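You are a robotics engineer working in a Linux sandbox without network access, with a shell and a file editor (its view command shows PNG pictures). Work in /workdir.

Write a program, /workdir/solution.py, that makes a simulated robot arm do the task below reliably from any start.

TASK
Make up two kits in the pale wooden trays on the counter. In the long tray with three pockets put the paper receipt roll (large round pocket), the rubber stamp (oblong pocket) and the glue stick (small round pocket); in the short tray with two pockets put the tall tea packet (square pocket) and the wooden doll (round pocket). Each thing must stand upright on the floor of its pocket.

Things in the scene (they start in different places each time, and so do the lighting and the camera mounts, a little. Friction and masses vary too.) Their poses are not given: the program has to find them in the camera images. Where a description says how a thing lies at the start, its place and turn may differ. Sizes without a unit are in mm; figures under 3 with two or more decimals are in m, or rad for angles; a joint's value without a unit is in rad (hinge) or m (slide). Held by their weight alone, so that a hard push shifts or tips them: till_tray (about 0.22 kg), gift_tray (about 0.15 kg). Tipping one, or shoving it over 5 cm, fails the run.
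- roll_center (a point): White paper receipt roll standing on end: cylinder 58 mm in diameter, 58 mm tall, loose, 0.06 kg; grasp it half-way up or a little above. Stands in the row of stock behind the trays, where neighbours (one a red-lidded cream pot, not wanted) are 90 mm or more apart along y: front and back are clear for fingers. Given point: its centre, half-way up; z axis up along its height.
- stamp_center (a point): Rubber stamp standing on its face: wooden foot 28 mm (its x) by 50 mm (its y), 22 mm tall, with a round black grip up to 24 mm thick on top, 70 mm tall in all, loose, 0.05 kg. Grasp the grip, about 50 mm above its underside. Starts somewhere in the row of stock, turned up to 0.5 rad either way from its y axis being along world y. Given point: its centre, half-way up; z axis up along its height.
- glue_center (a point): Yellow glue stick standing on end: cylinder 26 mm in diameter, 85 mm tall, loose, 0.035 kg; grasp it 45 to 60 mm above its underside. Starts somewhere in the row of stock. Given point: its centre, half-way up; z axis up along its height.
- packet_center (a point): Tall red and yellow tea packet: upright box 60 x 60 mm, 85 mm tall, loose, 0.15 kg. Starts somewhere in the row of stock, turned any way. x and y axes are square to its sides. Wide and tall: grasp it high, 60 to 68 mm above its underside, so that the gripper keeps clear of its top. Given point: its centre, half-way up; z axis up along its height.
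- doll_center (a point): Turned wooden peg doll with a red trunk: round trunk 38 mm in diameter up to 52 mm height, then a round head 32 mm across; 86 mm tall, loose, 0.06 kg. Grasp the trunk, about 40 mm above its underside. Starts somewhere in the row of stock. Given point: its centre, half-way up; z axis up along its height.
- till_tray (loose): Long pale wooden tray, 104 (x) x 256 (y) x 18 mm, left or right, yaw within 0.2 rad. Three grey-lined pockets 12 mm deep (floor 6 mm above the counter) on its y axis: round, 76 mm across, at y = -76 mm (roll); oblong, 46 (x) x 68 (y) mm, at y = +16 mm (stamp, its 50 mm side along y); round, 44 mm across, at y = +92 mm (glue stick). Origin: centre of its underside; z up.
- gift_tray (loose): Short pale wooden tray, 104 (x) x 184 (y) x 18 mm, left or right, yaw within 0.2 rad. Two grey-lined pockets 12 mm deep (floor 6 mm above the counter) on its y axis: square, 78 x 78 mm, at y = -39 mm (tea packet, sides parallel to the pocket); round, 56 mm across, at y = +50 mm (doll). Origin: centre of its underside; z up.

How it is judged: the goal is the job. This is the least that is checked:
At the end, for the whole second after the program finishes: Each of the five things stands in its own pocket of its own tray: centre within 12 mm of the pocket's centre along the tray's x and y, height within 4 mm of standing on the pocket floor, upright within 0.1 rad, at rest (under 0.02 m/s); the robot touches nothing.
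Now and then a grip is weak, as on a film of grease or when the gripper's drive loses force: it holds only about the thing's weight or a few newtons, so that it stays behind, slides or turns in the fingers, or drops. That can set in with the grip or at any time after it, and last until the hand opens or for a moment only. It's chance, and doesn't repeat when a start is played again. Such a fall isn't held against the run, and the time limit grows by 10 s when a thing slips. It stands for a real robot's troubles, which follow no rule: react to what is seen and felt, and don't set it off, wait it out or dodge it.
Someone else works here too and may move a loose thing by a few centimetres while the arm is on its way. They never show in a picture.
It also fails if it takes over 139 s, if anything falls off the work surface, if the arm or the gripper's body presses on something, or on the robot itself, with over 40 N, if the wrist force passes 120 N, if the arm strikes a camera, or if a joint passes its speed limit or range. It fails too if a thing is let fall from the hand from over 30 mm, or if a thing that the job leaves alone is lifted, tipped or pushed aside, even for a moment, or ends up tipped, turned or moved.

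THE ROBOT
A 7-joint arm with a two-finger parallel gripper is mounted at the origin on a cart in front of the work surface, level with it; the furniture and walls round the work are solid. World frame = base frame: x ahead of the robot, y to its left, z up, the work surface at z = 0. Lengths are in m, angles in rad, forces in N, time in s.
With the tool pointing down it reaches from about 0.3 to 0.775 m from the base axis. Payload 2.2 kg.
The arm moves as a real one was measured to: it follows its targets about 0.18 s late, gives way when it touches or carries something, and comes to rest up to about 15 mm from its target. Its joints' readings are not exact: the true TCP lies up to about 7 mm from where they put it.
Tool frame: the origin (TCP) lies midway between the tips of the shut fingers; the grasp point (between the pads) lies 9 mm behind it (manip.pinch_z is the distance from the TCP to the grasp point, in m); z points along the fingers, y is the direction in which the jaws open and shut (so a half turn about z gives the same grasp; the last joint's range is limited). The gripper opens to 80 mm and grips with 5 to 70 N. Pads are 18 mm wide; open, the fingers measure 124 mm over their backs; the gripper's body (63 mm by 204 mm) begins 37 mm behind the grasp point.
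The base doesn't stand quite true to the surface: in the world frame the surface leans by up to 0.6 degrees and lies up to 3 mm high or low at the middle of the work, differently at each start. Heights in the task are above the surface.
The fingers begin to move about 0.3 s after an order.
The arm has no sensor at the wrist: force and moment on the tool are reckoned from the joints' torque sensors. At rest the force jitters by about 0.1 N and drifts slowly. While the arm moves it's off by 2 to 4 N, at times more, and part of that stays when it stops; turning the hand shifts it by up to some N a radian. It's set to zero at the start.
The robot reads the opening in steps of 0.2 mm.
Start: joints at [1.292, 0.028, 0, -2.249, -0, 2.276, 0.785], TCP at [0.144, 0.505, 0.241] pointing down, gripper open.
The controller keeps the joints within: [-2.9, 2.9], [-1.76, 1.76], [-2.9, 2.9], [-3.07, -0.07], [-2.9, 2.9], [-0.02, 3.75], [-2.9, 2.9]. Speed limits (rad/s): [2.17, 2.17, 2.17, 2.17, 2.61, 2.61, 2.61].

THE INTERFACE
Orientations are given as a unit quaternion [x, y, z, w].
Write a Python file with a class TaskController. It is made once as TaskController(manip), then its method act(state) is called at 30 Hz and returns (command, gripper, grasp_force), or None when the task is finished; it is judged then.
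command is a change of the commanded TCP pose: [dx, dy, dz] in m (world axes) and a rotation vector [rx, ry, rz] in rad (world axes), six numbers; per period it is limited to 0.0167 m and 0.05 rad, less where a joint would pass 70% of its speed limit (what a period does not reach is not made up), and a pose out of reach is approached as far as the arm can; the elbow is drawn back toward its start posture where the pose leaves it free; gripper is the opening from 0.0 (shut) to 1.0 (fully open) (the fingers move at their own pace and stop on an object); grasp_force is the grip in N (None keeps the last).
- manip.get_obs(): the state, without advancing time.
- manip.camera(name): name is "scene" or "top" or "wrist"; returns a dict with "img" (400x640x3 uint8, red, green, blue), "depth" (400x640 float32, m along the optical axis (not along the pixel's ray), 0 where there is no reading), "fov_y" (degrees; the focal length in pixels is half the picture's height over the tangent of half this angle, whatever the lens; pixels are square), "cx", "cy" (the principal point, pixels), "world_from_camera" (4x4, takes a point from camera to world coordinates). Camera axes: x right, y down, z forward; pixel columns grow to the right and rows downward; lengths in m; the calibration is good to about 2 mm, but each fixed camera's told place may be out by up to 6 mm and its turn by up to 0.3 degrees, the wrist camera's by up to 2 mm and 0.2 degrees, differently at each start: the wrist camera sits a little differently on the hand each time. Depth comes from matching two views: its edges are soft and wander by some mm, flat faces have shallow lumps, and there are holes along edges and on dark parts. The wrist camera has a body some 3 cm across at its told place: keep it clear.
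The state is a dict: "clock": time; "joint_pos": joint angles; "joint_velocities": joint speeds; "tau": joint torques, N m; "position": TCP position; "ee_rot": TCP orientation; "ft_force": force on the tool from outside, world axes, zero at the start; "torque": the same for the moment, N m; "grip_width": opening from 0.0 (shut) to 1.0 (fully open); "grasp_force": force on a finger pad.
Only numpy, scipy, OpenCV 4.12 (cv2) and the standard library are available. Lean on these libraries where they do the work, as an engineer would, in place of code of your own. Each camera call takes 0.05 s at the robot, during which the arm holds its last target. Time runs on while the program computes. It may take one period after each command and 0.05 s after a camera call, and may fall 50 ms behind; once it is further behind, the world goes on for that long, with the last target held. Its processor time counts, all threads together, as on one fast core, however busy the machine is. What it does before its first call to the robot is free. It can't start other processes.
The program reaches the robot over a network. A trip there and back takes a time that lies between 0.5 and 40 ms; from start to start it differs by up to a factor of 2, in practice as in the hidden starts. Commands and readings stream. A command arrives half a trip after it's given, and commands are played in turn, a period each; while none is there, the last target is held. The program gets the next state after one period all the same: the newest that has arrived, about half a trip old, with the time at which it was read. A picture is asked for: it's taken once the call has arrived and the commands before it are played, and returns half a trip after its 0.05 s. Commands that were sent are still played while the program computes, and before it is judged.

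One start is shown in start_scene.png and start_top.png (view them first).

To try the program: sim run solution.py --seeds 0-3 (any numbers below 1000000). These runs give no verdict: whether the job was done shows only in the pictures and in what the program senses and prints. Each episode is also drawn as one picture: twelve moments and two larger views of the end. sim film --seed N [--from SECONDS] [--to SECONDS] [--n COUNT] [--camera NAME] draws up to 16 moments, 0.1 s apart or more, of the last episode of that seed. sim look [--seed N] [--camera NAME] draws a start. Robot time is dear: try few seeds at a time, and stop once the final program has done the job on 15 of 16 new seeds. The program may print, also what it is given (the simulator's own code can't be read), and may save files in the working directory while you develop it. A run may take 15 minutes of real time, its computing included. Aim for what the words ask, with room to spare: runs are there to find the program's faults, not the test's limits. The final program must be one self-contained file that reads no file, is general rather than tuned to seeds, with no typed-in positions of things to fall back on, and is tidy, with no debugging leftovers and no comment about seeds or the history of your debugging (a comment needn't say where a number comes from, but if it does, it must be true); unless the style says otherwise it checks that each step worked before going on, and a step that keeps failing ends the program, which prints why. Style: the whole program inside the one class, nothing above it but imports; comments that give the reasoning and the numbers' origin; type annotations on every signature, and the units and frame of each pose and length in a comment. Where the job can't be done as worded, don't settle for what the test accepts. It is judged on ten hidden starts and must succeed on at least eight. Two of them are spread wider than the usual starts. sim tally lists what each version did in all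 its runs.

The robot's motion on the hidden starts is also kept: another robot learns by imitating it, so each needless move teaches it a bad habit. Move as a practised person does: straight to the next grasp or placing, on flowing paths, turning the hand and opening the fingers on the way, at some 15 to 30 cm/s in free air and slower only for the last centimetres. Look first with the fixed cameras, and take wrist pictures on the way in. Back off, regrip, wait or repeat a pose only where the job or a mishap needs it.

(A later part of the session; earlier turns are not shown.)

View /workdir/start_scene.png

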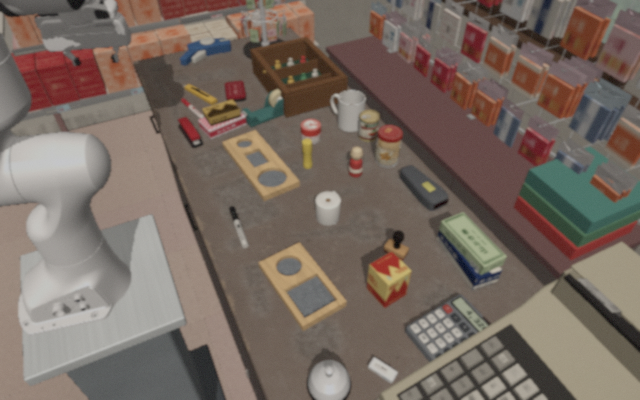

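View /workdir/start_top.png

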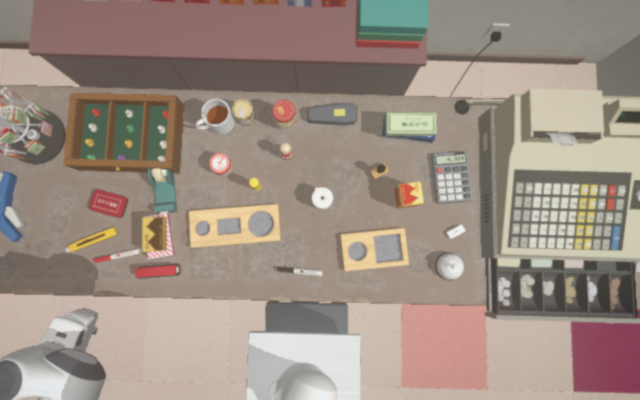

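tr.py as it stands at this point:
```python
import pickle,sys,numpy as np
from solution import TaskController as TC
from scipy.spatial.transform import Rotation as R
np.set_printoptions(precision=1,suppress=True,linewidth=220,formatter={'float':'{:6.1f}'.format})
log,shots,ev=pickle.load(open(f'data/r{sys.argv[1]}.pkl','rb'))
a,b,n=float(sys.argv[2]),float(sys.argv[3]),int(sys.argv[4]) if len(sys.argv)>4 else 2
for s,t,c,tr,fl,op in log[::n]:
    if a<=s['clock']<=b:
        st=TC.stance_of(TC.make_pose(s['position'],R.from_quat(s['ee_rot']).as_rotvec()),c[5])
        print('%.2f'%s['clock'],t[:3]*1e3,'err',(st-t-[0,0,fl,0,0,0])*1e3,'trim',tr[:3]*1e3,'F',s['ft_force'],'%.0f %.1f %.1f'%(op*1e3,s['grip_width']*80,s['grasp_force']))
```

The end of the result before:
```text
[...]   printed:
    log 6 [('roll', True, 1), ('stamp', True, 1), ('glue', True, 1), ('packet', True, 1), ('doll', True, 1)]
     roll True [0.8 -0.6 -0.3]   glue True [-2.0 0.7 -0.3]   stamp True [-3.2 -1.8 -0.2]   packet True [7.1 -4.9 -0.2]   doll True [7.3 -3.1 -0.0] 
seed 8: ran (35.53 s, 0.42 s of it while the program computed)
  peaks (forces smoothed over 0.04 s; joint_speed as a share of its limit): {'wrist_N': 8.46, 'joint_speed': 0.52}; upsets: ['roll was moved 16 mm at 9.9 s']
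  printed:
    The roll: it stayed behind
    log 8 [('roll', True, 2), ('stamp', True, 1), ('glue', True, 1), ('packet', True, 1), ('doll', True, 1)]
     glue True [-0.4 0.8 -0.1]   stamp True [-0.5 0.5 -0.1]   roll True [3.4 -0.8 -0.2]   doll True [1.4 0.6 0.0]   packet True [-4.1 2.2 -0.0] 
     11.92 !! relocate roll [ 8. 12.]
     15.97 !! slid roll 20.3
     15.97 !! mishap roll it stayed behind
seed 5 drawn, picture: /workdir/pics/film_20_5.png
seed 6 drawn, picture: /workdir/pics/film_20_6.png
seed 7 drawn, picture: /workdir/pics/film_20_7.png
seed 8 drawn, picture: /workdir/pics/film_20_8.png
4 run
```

```bash
cd /workdir; awk '$1>26.5 && $1<31' data/e5.txt; python3 tr.py 5 27.3 28.8 2; echo; awk '$1>11 && $1<17' data/e7.txt;python3 tr.py 7 12.5 14.1 2; echo;  awk '$1>13 && $1<19' data/e8.txt;python3 tr.py 8 14.8 17.3 2; echo; python3 tr.py 6 25.8 28.2 2; grep placed data/e[5-8].txt; grep gripped data/e[5-8].txt; python3 sysid4.py 5 6 7 8
```

```text
 27.07    fit #48 stamp 0.05 thru 0.00 [657.1 64.2 0.3] yaw -0.76 lean 0.032 tool [657.  65.  46.]
 27.07    held True [ 0.8  0.9 46.1] tilt 0.035 gap 22.6 F 30.0
 27.07 gripped err [  0.3   1.    1.1  14.2 -30.5 -26.7]
 27.07 PLACE stamp
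 27.07 plan T 1.77 peak 98 goal [447.  83.  52.] [0.03 0.02 1.45]
 27.64    fit #49 stamp 0.08 thru 0.00 [656.9 63.3 16.3] yaw -0.76 lean 0.024 tool [658.  64.  62.]
 27.64    held True [ 0.8  1.  46.1] tilt 0.034 gap 22.6 F 30.0
 27.64    tray long tray None
 28.06    fit #50 stamp 0.10 thru 0.00 [593.0 66.8 46.1] yaw -0.49 lean 0.019 tool [594.  68.  92.]
 28.06    held True [ 0.8  0.9 46. ] tilt 0.035 gap 22.6 F 30.0
 28.06    tray long tray [450.8 61.0 0.0] yaw 0.08 lean 0.000
 28.44    fit #51 stamp 0.09 thru 0.00 [495.2 76.6 36.2] yaw -0.11 lean 0.013 tool [496.  77.  82.]
 28.44    held True [ 0.9  0.9 46. ] tilt 0.035 gap 22.6 F 30.0
 28.44    tray long tray [448.4 62.8 0.0] yaw 0.09 lean 0.000
 28.61 !! back off touched something on the way [-3.1  0.3 13.5] [  9.2  -1.    4.6  17.4 -16.3 -34.8]
 29.18 plan T 0.76 peak 99 goal [448.  80.  52.] [0.03 0.02 1.47]
 29.52    fit #52 stamp 0.07 thru 0.00 [451.7 78.8 43.6] yaw 0.05 lean 0.040 tool [452.  78.  89.]
 29.52    held True [ 0.9  0.9 45.9] tilt 0.040 gap 22.6 F 30.0
 29.52    tray long tray [447.7 62.9 0.0] yaw 0.09 lean 0.000
 29.62    fit #53 stamp 0.07 thru 0.00 [448.1 81.2 37.0] yaw 0.04 lean 0.041 tool [448.  80.  83.]
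 29.62    held True [ 0.8  0.9 45.9] tilt 0.038 gap 22.6 F 30.0
 29.62    tray long tray [447.9 63.2 0.0] yaw 0.09 lean 0.000
 29.99 placed err [ -3.4   0.9   0.6  35.4 -10.  -26.9] [-0.7 -1.  -0.1]
 30.07    tray long tray None
 30.11    tray short tray [446.6 -256.3 0.0] yaw -0.10 lean 0.000
27.33 [ 656.7   64.4   58.7] err [   1.6    1.1  -11.5   16.4  -32.4  -27.2] trim [  -4.6   -1.4    1.7] F [   3.3   -0.7   -0.6] 0 22.6 30.0
27.40 [ 655.7   64.5   65.8] err [   3.3    1.0  -16.9   16.7  -33.5  -30.6] trim [  -4.2   -1.2    1.4] F [   1.9   -1.0   -1.0] 0 22.6 30.0
27.47 [ 652.6   64.8   74.5] err [   6.0    0.4  -22.7   15.9  -29.9  -42.1] trim [  -4.0   -1.1    1.1] F [   3.8   -1.4   -1.4] 0 22.6 30.0
27.53 [ 639.4   65.9   86.1] err [  18.7   -1.2  -29.4   13.0  -26.2  -89.5] trim [  -3.6   -1.0    0.9] F [   3.0    0.1   -2.0] 0 22.6 30.0
27.68 [ 614.0   68.1   93.6] err [  39.7   -4.3  -21.0    6.5  -28.3 -152.6] trim [  -2.9   -0.9    0.7] F [   3.2   -2.3   -1.2] 0 22.6 30.0
27.74 [ 596.3   69.7   96.1] err [  51.5   -6.1  -15.5    3.0  -30.4 -200.1] trim [  -2.4   -0.7    0.6] F [   4.3   -1.4   -1.4] 0 22.6 30.0
27.81 [ 578.4   71.2   97.5] err [  61.0   -7.5  -10.5   -0.6  -30.7 -233.5] trim [  -1.9   -0.6    0.5] F [   4.6   -2.6   -0.6] 0 22.6 30.0
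27.88 [ 560.5   72.8   98.2] err [  66.1   -8.2   -7.2   -2.1  -31.4 -245.7] trim [  -1.6   -0.5    0.4] F [   3.8   -1.6   -2.0] 0 22.6 30.0
27.94 [ 533.6   75.1   98.2] err [  76.4   -9.0   -5.3   -2.0  -31.6 -285.8] trim [  -1.3   -0.4    0.1] F [   4.3   -1.8    0.9] 0 22.6 30.0
28.09 [ 503.1   76.5   96.4] err [  63.6   -5.4   -4.3    4.9  -23.0 -252.3] trim [  -1.0   -0.3   -1.1] F [   3.8   -1.5   -1.5] 0 22.6 30.0
28.16 [ 486.1   77.1   94.0] err [  63.4   -4.4   -2.6    4.9  -19.5 -273.1] trim [  -0.8   -0.2   -2.1] F [   0.2    0.6   -0.9] 0 22.6 30.0
28.23 [ 471.2   77.7   90.2] err [  63.6   -3.7    0.6    4.9  -17.3 -280.9] trim [  -0.7   -0.2   -2.7] F [   4.8   -1.2    1.9] 0 22.6 30.0
28.29 [ 460.1   78.1   84.6] err [  59.0   -2.8    4.4    6.1  -14.8 -257.8] trim [  -0.5   -0.2   -2.3] F [   2.3   -1.3    0.3] 0 22.6 30.0
28.36 [ 450.1   79.0   68.9] err [  52.1   -2.4   16.4    8.4  -13.4 -218.8] trim [  -0.4   -0.1   -1.9] F [   2.1   -0.4    2.1] 0 22.6 30.0
28.51 [ 448.9   79.3   63.5] err [  18.5   -1.1    7.0   14.3   -8.3  -77.5] trim [  -0.3   -0.1   -1.5] F [  -0.8   -3.4   -0.1] 0 22.6 30.0
28.57 [ 448.3   79.5   59.3] err [   9.5   -1.3    4.7   16.0   -7.3  -45.8] trim [  -0.1   -0.1   -1.2] F [  -1.8   -1.0   20.6] 0 22.8 30.0
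28.64 [ 457.6   78.5   67.0] err [  -0.1    0.1   -3.1    0.7   -5.2    7.9] trim [   0.8   -0.1   -0.0] F [  -1.3   -1.1   13.8] 0 22.6 30.0
28.71 [ 457.6   78.5   74.4] err [  -0.0    0.1  -10.6    1.3   -9.2   17.2] trim [   1.6   -0.1   -0.5] F [  -2.4   -1.4   13.2] 0 22.6 30.0
28.77 [ 457.6   78.5   83.8] err [   0.6    0.2  -19.3    7.3  -11.0    7.3] trim [   2.3   -0.1   -0.4] F [  -0.8   -1.3   -0.3] 0 22.6 30.0

 11.20    fit #19 roll 0.07 thru 0.00 [452.2 -223.2 10.8] yaw -0.04 lean 0.013 tool [ 453. -223.   42.]
 11.20    held True [ 1.   0.3 31.3] tilt 0.005 gap 56.7 F 30.0
 11.20    tray long tray [453.9 -149.1 0.0] yaw -0.03 lean 0.000
 11.30 placed err [ 2.1  3.9  0.   7.9  6.1 -7.7] [ 1.2 -0.2  0.6]
 11.40    tray long tray [453.4 -147.1 0.0] yaw -0.04 lean 0.000
 11.43    tray short tray [364.9 235.3 0.0] yaw 0.19 lean 0.000
 11.50    grasp glue 0.08
 11.53    grasp packet 1.53
 11.57    grasp doll 8.57
 11.80 PICK packet [681.3 -161.7 0.0] yaw -0.71 lean 0.000
 11.80    grasp packet 1.53
 11.80 plan T 2.08 peak 127 goal [ 681. -162.   54.] [-0.   -0.    0.86]
 12.60    fit #21 roll 0.09 thru 0.00 [453.9 -223.4 5.8] yaw -0.03 lean 0.004 tool [ 467. -226.   89.]
 12.60 FINAL roll True [2.4 1.8 -0.2] yaw 0.00 lean 0.004
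 12.60    fit #21 packet inf thru 0.00 [681.3 -161.7 0.0] yaw -0.71 lean 0.000 tool [ 467. -226.   89.]
 12.96    fit #22 packet 0.03 thru 0.00 [677.7 -165.8 -0.1] yaw -0.65 lean 0.000 tool [ 541. -203.  133.]
 13.32    fit #23 packet 0.02 thru 0.00 [677.7 -167.1 -0.0] yaw -0.65 lean 0.002 tool [ 630. -173.  126.]
 13.74    fit #24 packet 0.02 thru 0.00 [677.7 -166.0 3.4] yaw -0.64 lean 0.110 tool [ 677. -164.   83.]
 13.97 !! back off the fingers were stopped short [1.3 0.1 8.1] [  0.2   1.1  24.8 -63.6 -99.2  -9.4]
 14.54    grasp packet 2.40
 14.54 plan T 2.33 peak 122 goal [ 682. -169.   57.] [ 0.07  0.09 -0.64]
 14.91    fit #25 packet 0.04 thru 0.00 [680.5 -168.3 -0.0] yaw -0.68 lean 0.005 tool [ 681. -169.  110.]
 15.38    fit #26 packet 0.03 thru 0.00 [680.0 -168.0 -0.0] yaw -0.68 lean 0.001 tool [ 682. -168.  119.]
 15.83    fit #27 packet 0.03 thru 0.00 [680.8 -168.7 -0.0] yaw -0.68 lean 0.000 tool [ 682. -168.  121.]
 16.29    fit #28 packet 0.04 thru 0.00 [681.2 -168.5 -0.0] yaw -0.68 lean 0.002 tool [ 676. -167.  110.]
 16.65    fit #29 packet 0.04 thru 0.01 [682.0 -166.8 -0.1] yaw -0.68 lean 0.003 tool [ 677. -169.   74.]
12.50 [ 522.0 -205.7  117.5] err [ -61.0  -19.5  -37.0    7.8    8.0   39.2] trim [   1.7    0.4   -0.1] F [  -0.9   -0.8   -1.0] 80 80.0 0.0
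12.67 [ 539.1 -201.0  120.8] err [ -48.4  -22.6   -7.1    2.9   -6.4   26.5] trim [   1.4    0.3   -0.1] F [  -0.7   -1.9    0.3] 80 80.0 0.0
12.73 [ 556.3 -196.2  123.4] err [ -54.8  -23.5   -1.9    3.1   -8.8   32.4] trim [   1.1    0.3   -0.0] F [  -1.1   -1.5    1.0] 80 80.0 0.0
12.80 [ 573.5 -191.5  125.3] err [ -60.7  -23.1    1.5    4.1   -8.8   35.6] trim [   0.9    0.2   -0.0] F [  -2.9   -1.7   -0.4] 80 80.0 0.0
12.87 [ 614.2 -180.7  126.7] err [ -84.9  -26.9    4.5    4.7   -8.7   43.1] trim [   0.7    0.2    0.7] F [  -2.4    0.9    0.4] 80 80.0 0.0
13.03 [ 630.5 -177.0  125.3] err [ -54.7  -11.9   10.9    7.5   -8.8   16.8] trim [   0.6    0.1    2.5] F [   1.6   -2.3   -0.9] 80 80.0 0.0
13.09 [ 646.8 -173.0  122.0] err [ -56.0  -10.0   13.0    8.0   -7.5   11.1] trim [   0.5    0.1    2.6] F [  -0.3   -1.6    0.2] 80 80.0 0.0
13.16 [ 660.1 -169.7  116.0] err [ -55.9   -9.2   16.4    8.1   -5.3    6.3] trim [   0.4    0.1    2.2] F [  -0.4   -0.8    0.5] 80 80.0 0.0
13.22 [ 676.1 -166.0   91.7] err [ -56.3   -9.2   37.5    7.2   -4.7    6.7] trim [   0.3    0.1    1.8] F [   1.2   -2.5    2.8] 80 80.0 0.0
13.38 [ 677.4 -166.3   81.6] err [ -24.2    1.5   31.1    5.4   -8.1   -0.1] trim [   0.2    0.1    1.4] F [   1.7   -1.8    0.6] 80 80.0 0.0
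13.45 [ 677.6 -166.7   75.2] err [ -16.3    5.5   27.1    4.6   -6.1   -3.4] trim [  -0.2    0.4    1.2] F [   1.7   -1.5    0.4] 80 80.0 0.0
13.52 [ 677.7 -166.9   71.9] err [ -11.1    8.1   19.3    4.4   -4.0   -3.9] trim [  -1.2    1.4    0.9] F [   1.0   -1.5    0.2] 80 80.0 0.0
13.58 [ 677.8 -167.0   66.7] err [  -5.7    7.4   17.0   -1.3  -12.8   -1.8] trim [  -2.1    2.4    0.8] F [   2.2   -2.6    3.7] 80 80.0 0.2
13.65 [ 679.0 -167.6   59.3] err [  -2.9    5.3   23.9  -21.8  -42.5   -3.0] trim [  -2.2    2.7    0.6] F [   0.1   -2.2    6.5] 80 80.0 3.0
13.81 [ 680.5 -168.5   58.8] err [  -0.2    2.5   23.3  -44.8  -77.7   -7.6] trim [  -1.9    2.7    0.7] F [   0.1   -1.4   10.0] 80 80.0 4.5
13.88 [ 681.4 -168.9   57.8] err [   0.3    1.8   23.8  -57.3  -95.8   -9.3] trim [  -1.4    2.6    1.5] F [   1.7   -2.3   11.3] 80 80.0 5.2
13.94 [ 681.8 -169.2   56.8] err [   0.6    1.1   24.9  -59.6  -96.3   -9.7] trim [  -0.9    2.5    2.6] F [   1.7   -1.4   10.8] 80 80.0 5.8
14.01 [ 682.6 -168.4   85.1] err [   0.1   -0.4   -2.7    5.2    9.8    1.0] trim [   0.2    0.4    0.7] F [   2.9   -0.7   11.0] 80 80.0 5.5
14.07 [ 682.6 -168.4   92.6] err [   0.7   -1.4   -9.6   15.1   27.4    3.0] trim [   0.3    0.6    0.6] F [   2.9    1.0   11.0] 80 80.0 5.6

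 13.03    fit #24 stamp 0.06 thru 0.00 [437.2 -116.5 5.9] yaw -3.10 lean 0.014 tool [ 460. -122.  103.]
 13.03 FINAL stamp True [-0.5 0.5 -0.1] yaw 3.14 lean 0.014
 13.03    fit #24 roll 0.00 thru 0.00 [629.7 -238.7 2.9] yaw -0.00 lean 0.000 tool [ 460. -122.  103.]
 13.38    fit #25 roll 0.14 thru 0.00 [629.9 -239.9 -0.2] yaw 0.00 lean 0.001 tool [ 524. -164.  128.]
 13.69    fit #26 roll 0.16 thru 0.00 [629.9 -240.5 -0.2] yaw 0.00 lean 0.001 tool [ 588. -209.  109.]
 14.04    fit #27 roll 0.24 thru 0.03 [629.6 -238.2 -0.2] yaw 0.00 lean 0.002 tool [ 620. -239.   52.]
 15.35    fit #28 roll 0.33 thru 0.05 [629.6 -233.7 -0.3] yaw 0.00 lean 0.006 tool [ 630. -237.   30.]
 15.35    held True [ 0.6 -3.6 30.5] tilt 0.017 gap 56.7 F 29.8
 15.35 gripped err [  0.4   0.9   1.   15.  -12.6  -0. ]
 15.35 PLACE roll
 15.35 plan T 2.02 peak 127 goal [ 443. -212.   37.] [ 0.02 -0.01  0.22]
 15.97    fit #29 roll 0.27 thru 0.04 [631.2 -236.0 0.6] yaw 0.01 lean 0.029 tool [ 631. -240.   51.]
 15.97    held True [-0.2 -2.8 50.9] tilt 0.018 gap 51.6 F 0.0
 15.97 !! slid roll 20.3
 15.97 !! mishap roll it stayed behind
 17.57 PICK roll [631.3 -236.2 -0.2] yaw 0.01 lean 0.012
 17.57    grasp roll 1.00
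 17.57 plan T 0.80 peak 82 goal [ 631. -237.   29.] [0.01 0.01 0.18]
 17.82    fit #31 roll 0.18 thru 0.01 [631.3 -236.4 -0.2] yaw 0.01 lean 0.009 tool [ 624. -236.   79.]
 18.18    fit #32 roll 0.24 thru 0.03 [631.4 -235.9 -0.2] yaw 0.01 lean 0.000 tool [ 626. -234.   57.]
14.81 [ 629.6 -238.2   29.0] err [   1.0    2.0    3.3    8.3  -13.0   -4.3] trim [  -4.7    6.2    3.9] F [  -1.5    6.7   -1.3] 0 80.0 0.0
14.88 [ 629.6 -238.2   29.0] err [   0.7    1.8    2.7   10.5  -13.0   -5.6] trim [  -4.7    6.4    4.2] F [  -2.0    7.7   -2.5] 0 80.0 0.0
14.94 [ 629.6 -238.2   29.0] err [   0.5    1.7    2.1   12.3  -12.9   -6.2] trim [  -4.6    6.6    4.4] F [  -1.6    7.9   -1.8] 0 80.0 0.0
15.01 [ 629.6 -238.2   29.0] err [   0.5    1.7    1.7   13.4  -12.8   -5.8] trim [  -4.6    6.9    4.6] F [  -2.7    7.9   -1.6] 0 78.3 0.0
15.07 [ 629.6 -238.2   29.0] err [   0.4    1.6    1.4   14.0  -12.6   -4.8] trim [  -4.5    7.1    4.8] F [  -2.2    6.8   -1.4] 0 73.2 0.0
15.14 [ 629.6 -238.2   29.0] err [   0.4    1.5    1.2   14.3  -12.5   -3.6] trim [  -4.4    7.3    4.9] F [  -2.3    7.0    0.2] 0 66.9 0.0
15.21 [ 629.6 -238.2   29.0] err [   0.4    1.2    1.1   14.4  -12.4   -2.4] trim [  -4.4    7.4    5.0] F [  -2.0    7.3    0.3] 0 60.4 0.1
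15.28 [ 629.6 -238.2   29.0] err [   0.4    1.0    1.1   14.6  -12.5   -1.3] trim [  -4.3    7.5    5.2] F [  -1.6    7.8    0.9] 0 56.7 29.8
15.42 [ 629.6 -238.2   31.2] err [   0.4    0.8   -1.1   15.3  -12.7    1.0] trim [  -4.3    7.7    5.3] F [  -1.9    7.8    0.2] 0 56.7 29.8
15.48 [ 629.6 -238.2   33.3] err [   0.5    0.6   -3.1   15.3  -12.9    1.6] trim [  -4.2    7.7    5.1] F [  -2.0    7.9   -0.5] 0 57.0 5.3
15.55 [ 629.6 -238.2   35.8] err [   0.9    0.3   -5.2   15.0  -13.8    2.4] trim [  -4.1    7.8    4.5] F [  -2.1    8.3   -0.7] 0 57.0 2.2
15.62 [ 629.6 -238.2   41.0] err [   1.9   -0.2   -9.3   13.9  -15.9    3.5] trim [  -3.8    7.7    3.7] F [  -2.8    8.6   -1.3] 0 57.0 2.1
15.68 [ 629.5 -238.2   47.7] err [   2.9   -0.8  -14.2   12.6  -18.1    4.7] trim [  -3.4    7.6    3.0] F [  -3.0    7.9   -3.6] 0 57.0 2.1
15.75 [ 629.3 -238.1   56.5] err [   2.9   -1.2  -20.1   13.1  -15.8    5.8] trim [  -3.0    7.4    2.4] F [  -1.4    6.9   -1.2] 0 57.0 2.1
15.82 [ 628.5 -238.0   67.8] err [   3.1   -1.5  -26.9   14.3  -10.7    6.3] trim [  -2.8    7.2    1.9] F [  -1.4    7.8   -0.8] 0 56.7 2.1
15.88 [ 626.0 -237.7   82.1] err [   5.3   -2.3  -34.1   14.6   -6.3    6.3] trim [  -2.4    6.8    1.6] F [  -1.4    7.5   -2.5] 0 56.7 2.1
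16.03 [ 626.0 -237.7   82.1] err [   5.4   -3.5   -5.9   12.2   -4.9    8.9] trim [  -1.9    6.2    1.3] F [  -3.0    6.8   -1.7] 0 38.3 0.0
16.10 [ 626.0 -237.7   82.1] err [   4.7   -3.6    7.3   11.2   -7.2    9.5] trim [  -1.3    5.7    1.1] F [  -2.7    6.6    1.8] 0 25.2 0.0
16.17 [ 626.0 -237.7   82.1] err [   4.1   -3.5   13.8    9.3   -9.6   10.1] trim [  -0.8    5.2    3.1] F [  -2.7    6.3    1.6] 0 11.9 0.0
16.23 [ 626.0 -237.7   82.1] err [   2.9   -2.9   13.4    8.9   -7.1   10.7] trim [  -0.5    4.8    4.2] F [  -2.5    5.6    1.1] 0 2.9 0.0
16.30 [ 626.0 -237.7   82.1] err [   0.6   -1.4    9.8   10.4   -0.4   11.2] trim [  -0.4    4.7    4.1] F [  -2.9    6.2   -0.3] 0 0.7 0.0
16.37 [ 626.0 -237.7   82.1] err [  -1.1    0.0    5.4   11.1    3.4   11.7] trim [  -0.5    4.7    4.0] F [  -3.2    8.6    0.1] 80 0.5 0.0
16.43 [ 626.0 -237.7   82.1] err [  -1.9    1.1    1.5   10.7    4.5   12.1] trim [  -0.5    4.7    4.0] F [  -2.4    8.0   -0.4] 80 0.5 0.0
16.50 [ 626.0 -237.7   82.1] err [  -2.1    1.9   -1.1   10.1    4.9   12.5] trim [  -0.5    4.7    4.0] F [  -2.4    8.2   -0.5] 80 0.5 0.0
16.57 [ 626.0 -237.7   82.1] err [  -1.9    2.3   -2.2    9.4    4.8   12.8] trim [  -0.5    4.7    4.0] F [  -1.3    7.9   -0.1] 80 0.5 0.0
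16.63 [ 626.0 -237.7   82.1] err [  -1.8    2.6   -2.4    9.0    4.6   13.0] trim [  -0.5    4.7    4.0] F [  -0.9    8.8    0.2] 80 0.5 0.0
16.70 [ 626.0 -237.7   82.1] err [  -1.6    2.6   -2.4    8.5    4.2   13.0] trim [  -0.5    4.7    4.0] F [  -0.7    7.9    0.2] 80 0.5 0.0
16.77 [ 626.0 -237.7   82.1] err [  -1.6    2.5   -2.4    8.3    4.0   12.9] trim [  -0.5    4.7    4.0] F [  -1.4    8.5   -0.1] 80 4.4 0.0
16.83 [ 626.0 -237.7   82.1] err [  -1.6    2.4   -2.4    8.2    4.0   12.8] trim [  -0.5    4.7    4.0] F [  -1.5    7.7   -0.1] 80 10.4 0.0
16.90 [ 626.0 -237.7   82.1] err [  -1.7    2.3   -2.4    8.2    4.0   12.8] trim [  -0.5    4.7    4.0] F [  -1.5    7.8    0.0] 80 17.0 0.0
16.97 [ 626.0 -237.7   82.1] err [  -1.7    2.2   -2.4    8.2    4.0   12.7] trim [  -0.5    4.7    4.0] F [  -1.5    7.7   -0.2] 80 23.5 0.0
17.03 [ 626.0 -237.7   82.1] err [  -1.7    2.1   -2.4    8.2    4.0   12.7] trim [  -0.5    4.7    4.0] F [  -1.6    7.5   -0.1] 80 30.1 0.0
17.10 [ 626.0 -237.7   82.1] err [  -1.7    2.1   -2.5    8.2    4.0   12.7] trim [  -0.5    4.7    4.0] F [  -1.4    7.7   -0.1] 80 36.6 0.0
17.17 [ 626.0 -237.7   82.1] err [  -1.7    2.1   -2.5    8.2    4.0   12.7] trim [  -0.5    4.7    4.0] F [  -1.6    7.7    0.0] 80 43.4 0.0
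17.23 [ 626.0 -237.7   82.1] err [  -1.7    2.2   -2.5    8.3    4.0   12.7] trim [  -0.5    4.7    4.0] F [  -1.7    7.8   -0.0] 80 50.0 0.0
17.30 [ 626.0 -237.7   82.1] err [  -1.7    2.2   -2.5    8.3    4.0   12.7] trim [  -0.5    4.7    4.0] F [  -1.5    7.7   -0.3] 80 56.5 0.0

25.85 [ 460.3  134.6  143.4] err [ -48.7   31.0   -3.1  -34.4  -29.3   28.7] trim [   4.3   -1.3   -0.1] F [  -1.7   -0.0    0.3] 66 80.0 0.0
25.92 [ 476.8  127.8  143.5] err [ -52.2   32.0    1.7  -32.4  -30.8   30.1] trim [   3.5   -1.1   -0.0] F [  -4.5    2.7    0.2] 66 80.0 0.0
25.98 [ 501.5  117.3  142.4] err [ -60.0   34.3    6.6  -31.2  -32.1   32.0] trim [   2.8   -0.9    0.9] F [  -3.5   -0.4    0.5] 66 80.0 0.0
26.14 [ 532.1  103.4  138.5] err [ -45.8   25.6   13.2  -28.8  -26.9   24.5] trim [   2.3   -0.7    1.8] F [  -1.4    1.6    0.2] 66 72.3 0.0
26.21 [ 548.4   96.3  135.1] err [ -45.4   24.3   14.2  -29.4  -20.9   23.9] trim [   1.8   -0.6    1.6] F [   1.6   -0.8   -0.1] 66 67.7 0.0
26.27 [ 564.3   89.3  130.5] err [ -48.1   24.8   14.8  -30.7  -15.5   24.9] trim [   1.5   -0.5    1.3] F [  -3.7   -0.3    0.2] 66 66.4 0.0
26.34 [ 579.7   82.7  124.1] err [ -48.0   25.0   17.4  -31.1  -14.6   25.2] trim [   1.2   -0.4    1.1] F [  -3.7    0.8    2.3] 66 66.2 0.0
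26.41 [ 598.2   74.6  109.6] err [ -48.5   25.3   27.7  -31.5  -16.2   25.2] trim [   1.0   -0.3    0.9] F [  -1.7    0.9   -0.1] 66 66.0 0.0
26.57 [ 604.8   71.0   98.7] err [ -13.2    7.4   21.2  -30.0  -23.6   10.9] trim [   0.8   -0.2    0.7] F [   2.1    1.6    1.1] 66 66.0 0.0
26.64 [ 605.7   70.2   96.2] err [  -2.8    0.9   13.3  -29.8  -21.6    6.5] trim [   0.8   -0.3    0.6] F [   1.3   -2.7   -1.1] 66 66.0 0.0
26.71 [ 606.0   69.8   95.3] err [   4.0   -3.9    4.3  -30.1  -18.9    3.6] trim [   1.7   -1.0    0.5] F [  -0.3    1.6    0.3] 66 66.0 0.0
26.77 [ 606.1   69.7   95.0] err [   7.8   -7.4   -3.0  -31.0  -16.4    1.8] trim [   3.3   -2.4    0.3] F [   1.3    0.5   -0.8] 66 66.0 0.0
26.84 [ 606.1   69.6   94.9] err [   9.3   -9.3   -6.8  -31.8  -13.9    0.4] trim [   4.3   -3.7   -0.5] F [   0.7    0.9   -1.3] 66 66.0 0.0
26.91 [ 606.2   69.5   94.8] err [   9.5   -9.6   -7.4  -31.9  -13.4   -0.0] trim [   4.9   -4.5   -1.9] F [   0.5    0.0    0.4] 66 66.0 0.0
26.98 [ 606.2   69.5   94.8] err [   9.7   -8.8   -6.8  -31.4  -14.3    1.0] trim [   5.6   -5.2   -2.4] F [   0.0   -1.0   -0.7] 66 66.0 0.0
27.04 [ 606.2   69.5   94.8] err [   9.9   -7.3   -5.9  -30.7  -15.9    3.2] trim [   6.5   -5.8   -2.7] F [   0.0   -0.8   -1.0] 66 66.0 0.0
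27.11 [ 606.2   69.5   94.8] err [  10.1   -5.2   -4.6  -29.8  -17.9    6.2] trim [   7.5   -6.2   -2.9] F [  -1.5    0.3    0.9] 66 66.0 0.0
27.18 [ 606.2   69.5   94.8] err [  10.3   -2.9   -3.4  -28.9  -19.8    9.6] trim [   8.7   -6.4   -3.1] F [  -0.0    0.7    0.7] 66 66.0 0.0
27.24 [ 607.7   68.8   89.6] err [   8.9    0.1    2.7  -28.2  -21.4   13.5] trim [  10.0   -6.3   -3.4] F [   0.0   -2.0    0.0] 66 66.0 0.0
27.31 [ 609.0   68.2   84.0] err [   7.7    2.6    9.0  -27.6  -22.5   16.8] trim [  11.3   -6.1   -2.9] F [   0.6   -1.6    0.3] 66 66.0 0.0
27.38 [ 610.3   67.7   73.9] err [   5.8    4.2   18.8  -27.5  -21.7   19.0] trim [  12.5   -5.7   -2.4] F [   1.5   -0.6   -0.3] 66 66.0 0.0
27.44 [ 610.9   67.4   65.0] err [   3.2    4.3   25.2  -28.1  -16.4   19.4] trim [  13.2   -5.2   -1.9] F [  -0.4   -0.4    0.8] 66 66.0 0.0
27.51 [ 611.1   67.3   55.5] err [   0.6    3.9   29.3  -29.1   -9.8   19.4] trim [  13.3   -4.9   -1.5] F [  -0.1    1.8    1.0] 66 66.0 0.0
27.68 [ 610.7   67.3   47.8] err [  -1.8    0.9   14.0  -29.9   -8.9   16.9] trim [  12.9   -4.8   -1.3] F [  -0.2   -1.6    0.9] 66 66.0 0.0
27.74 [ 610.4   67.3   46.1] err [  -2.6   -0.7    6.8  -29.9   -9.9   15.2] trim [  12.4   -4.9   -1.0] F [   0.5   -0.5   -0.3] 66 66.0 0.0
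27.81 [ 610.2   67.4   44.5] err [  -3.2   -2.0    2.3  -30.0  -10.5   13.9] trim [  11.9   -5.2   -0.8] F [  -0.9   -0.6    1.8] 66 66.0 0.0
27.88 [ 610.1   67.4   42.8] err [  -3.4   -2.7    0.7  -30.0  -11.5   13.1] trim [  11.3   -5.6   -0.7] F [  -0.9   -0.8    0.9] 66 66.0 0.0
27.94 [ 610.0   67.4   42.2] err [  -3.2   -2.8    0.5  -29.8  -12.9   12.8] trim [  10.8   -5.9   -0.8] F [  -0.3   -0.3    0.8] 66 66.0 0.0
28.01 [ 610.0   67.4   42.2] err [  -2.5   -2.8    0.9  -29.6  -14.2   12.8] trim [  10.4   -6.2   -1.0] F [   0.4   -0.9    0.8] 0 66.0 0.0
28.07 [ 610.0   67.4   42.2] err [  -1.5   -2.6    1.7  -29.3  -16.3   12.9] trim [  10.3   -6.5   -0.8] F [  -1.3   -1.6    1.3] 0 66.0 0.0
28.14 [ 610.0   67.4   42.2] err [  -0.6   -2.3    2.4  -29.0  -18.2   13.0] trim [  10.2   -6.8   -0.4] F [  -1.5   -0.4    1.3] 0 66.0 0.0
data/e5.txt:  7.78 placed err [ 2.1  3.2  2.8 -9.7  2.2  4.7] [-1.3 -1.  -0. ]
data/e5.txt: 13.06 placed err [ -1.3   1.3   1.2 -12.4   2.5   5.2] [-0.8 -0.3 -0.9]
data/e5.txt: 17.80 placed err [ 0.5  1.6  0.2  9.8 -5.2  5.5] [ 0.4 -0.  -1.1]
data/e5.txt: 23.64 placed err [-3.  -4.6  1.5 13.3 -8.7 -7.7] [-0.6 -0.1 -0.8]
data/e5.txt: 29.99 placed err [ -3.4   0.9   0.6  35.4 -10.  -26.9] [-0.7 -1.  -0.1]
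data/e6.txt:  7.47 placed err [ 1.6  1.   2.6 -9.5 -2.6 -1.4] [0.8 1.2 1.3]
data/e6.txt: 12.26 placed err [-2.9  3.   0.3  3.8  8.2  5.7] [ 1.4 -0.2 -0.6]
data/e6.txt: 18.57 placed err [ -2.6   0.3   2.5 -15.   15.6  11.8] [-0.3 -0.4  0.1]
data/e6.txt: 24.40 placed err [  5.7  -5.7   0.3 -21.2   3.   14.3] [-1.   0.5  0.7]
data/e6.txt: 31.38 placed err [  5.8  -6.2   0.8 -17.2  -0.8   7.1] [-0.3  0.3  1.3]
data/e7.txt:  6.78 placed err [ 1.9  2.1  2.7 -9.4 -0.4 -6.9] [ 0.8  0.  -0.2]
data/e7.txt: 11.30 placed err [ 2.1  3.9  0.   7.9  6.1 -7.7] [ 1.2 -0.2  0.6]
data/e7.txt: 20.89 placed err [  0.9  -4.4   2.   31.4 -18.7   6.8] [-0.   1.1 -0.5]
data/e7.txt: 27.76 placed err [  4.2  -0.3  -0.   23.5  22.9 -12.5] [-3.2  1.   6.3]
data/e7.txt: 33.97 placed err [  3.6  -1.7   0.4  18.8  27.8 -22.5] [-2.3  0.5  4.8]
data/e8.txt:  6.72 placed err [-0.3  3.1 -0.4 -8.5 17.2 -3. ] [-0.9 -0.7  0.8]
data/e8.txt: 11.77 placed err [-0.7  1.2  0.1 -8.2  8.2 -7.2] [-2.1 -0.6  4.2]
data/e8.txt: 21.23 placed err [-2.6  5.2  1.5 -1.2  4.5 23.8] [-0.8 -1.8 -1.2]
data/e8.txt: 27.47 placed err [-0.8 -0.3  2.8  6.4 -3.7  5.6] [ 0.6 -0.3 -0.4]
data/e8.txt: 32.79 placed err [ -1.8  -5.1   2.4 -14.4 -26.2  25.1] [1.2 0.1 1. ]
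data/e5.txt:  4.39 gripped err [  0.2   1.7   2.4   9.4  -0.9 -13.2]
data/e5.txt: 10.97 gripped err [  0.5   1.2  -1.1  11.5 -17.7 -21.9]
data/e5.txt: 16.19 gripped err [  0.4  -0.2   2.2  10.7 -20.3  -5.5]
data/e5.txt: 21.35 gripped err [  0.3   0.9   1.9  -0.  -17.2  -6.3]
data/e5.txt: 27.07 gripped err [  0.3   1.    1.1  14.2 -30.5 -26.7]
data/e6.txt:  4.26 gripped err [ 0.5  1.6  2.1  6.  -3.9 -7. ]
data/e6.txt: 10.57 gripped err [  0.6   0.3   1.6  -5.2  -6.5 -11.5]
data/e6.txt: 15.99 gripped err [  0.5   1.    1.5  -4.3  -8.8 -14.1]
data/e6.txt: 22.02 gripped err [  1.9   1.2  -2.  -22.1  -1.2  23.6]
data/e6.txt: 28.87 gripped err [  0.    1.    1.7 -26.3 -18.3  17.1]
data/e7.txt:  4.17 gripped err [  0.5   1.2   1.7   5.7  -3.2 -16.8]
data/e7.txt:  9.69 gripped err [  0.9   0.7   1.8  -1.3  -5.8 -14.5]
data/e7.txt: 17.62 gripped err [  1.9  -3.1  -1.7  13.8 -37.  -14.7]
data/e7.txt: 25.32 gripped err [ 1.8  0.9  0.  32.8 -9.7  3.2]
data/e7.txt: 31.07 gripped err [ 2.9  0.1 -3.5 32.  -1.8 -9.3]
data/e8.txt:  4.92 gripped err [ 0.9  1.2  1.6  9.  -3.2 -5.3]
data/e8.txt: 10.03 gripped err [ -0.1  -1.4   1.7   1.3  -9.4 -20. ]
data/e8.txt: 15.35 gripped err [  0.4   0.9   1.   15.  -12.6  -0. ]
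data/e8.txt: 19.12 gripped err [ 0.1 -1.   3.5  9.7 -8.9  8.1]
data/e8.txt: 24.62 gripped err [  0.7   0.9   2.6   7.  -10.4  17.7]
data/e8.txt: 30.54 gripped err [ -0.1   0.9   2.8  -1.9 -10.4  20.9]
5 lag [0.18  0.193 0.183 0.195 0.197 0.219 0.196] 
   acc [ -0.748  -4.386  -1.839  -5.865  -5.132 -12.993  -4.94 ] 
   fric [-1.277  0.075 -0.18   0.757  4.239  3.476  0.838] 
   rms [3.869 3.011 4.641 1.715 1.824 1.282] [8.353 7.837 8.154 1.691 1.639 3.114]
6 lag [0.175 0.215 0.219 0.211 0.22  0.251 0.227] 
   acc [ -0.959  -2.46   -4.027  -3.963  -9.821 -11.745  -4.604] 
   fric [ 3.893 -0.893  1.26   1.448  3.397 -2.088  2.403] 
   rms [6.564 4.014 5.146 1.79  1.528 1.974] [8.586 6.575 6.936 1.686 1.472 2.582]
7 lag [0.19  0.201 0.208 0.208 0.199 0.224 0.195] 
   acc [-0.942 -3.337 -2.93  -4.255 -4.435 -7.805 -4.509] 
   fric [-0.015  3.802 -0.066  1.455  6.304  6.268  8.752] 
   rms [4.671 3.503 7.16  2.597 2.675 1.554] [7.06  6.96  9.142 2.592 2.531 2.607]
8 lag [0.137 0.193 0.219 0.196 0.136 0.233 0.189] 
   acc [ -0.581  -4.743  -4.61   -5.989 -13.203 -11.399  -5.23 ] 
   fric [ 3.794  2.144  0.222  2.712 11.788  2.788  5.993] 
   rms [4.849 4.054 5.186 1.238 1.572 1.968] [8.511 7.876 7.953 1.272 1.25  2.506]
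```

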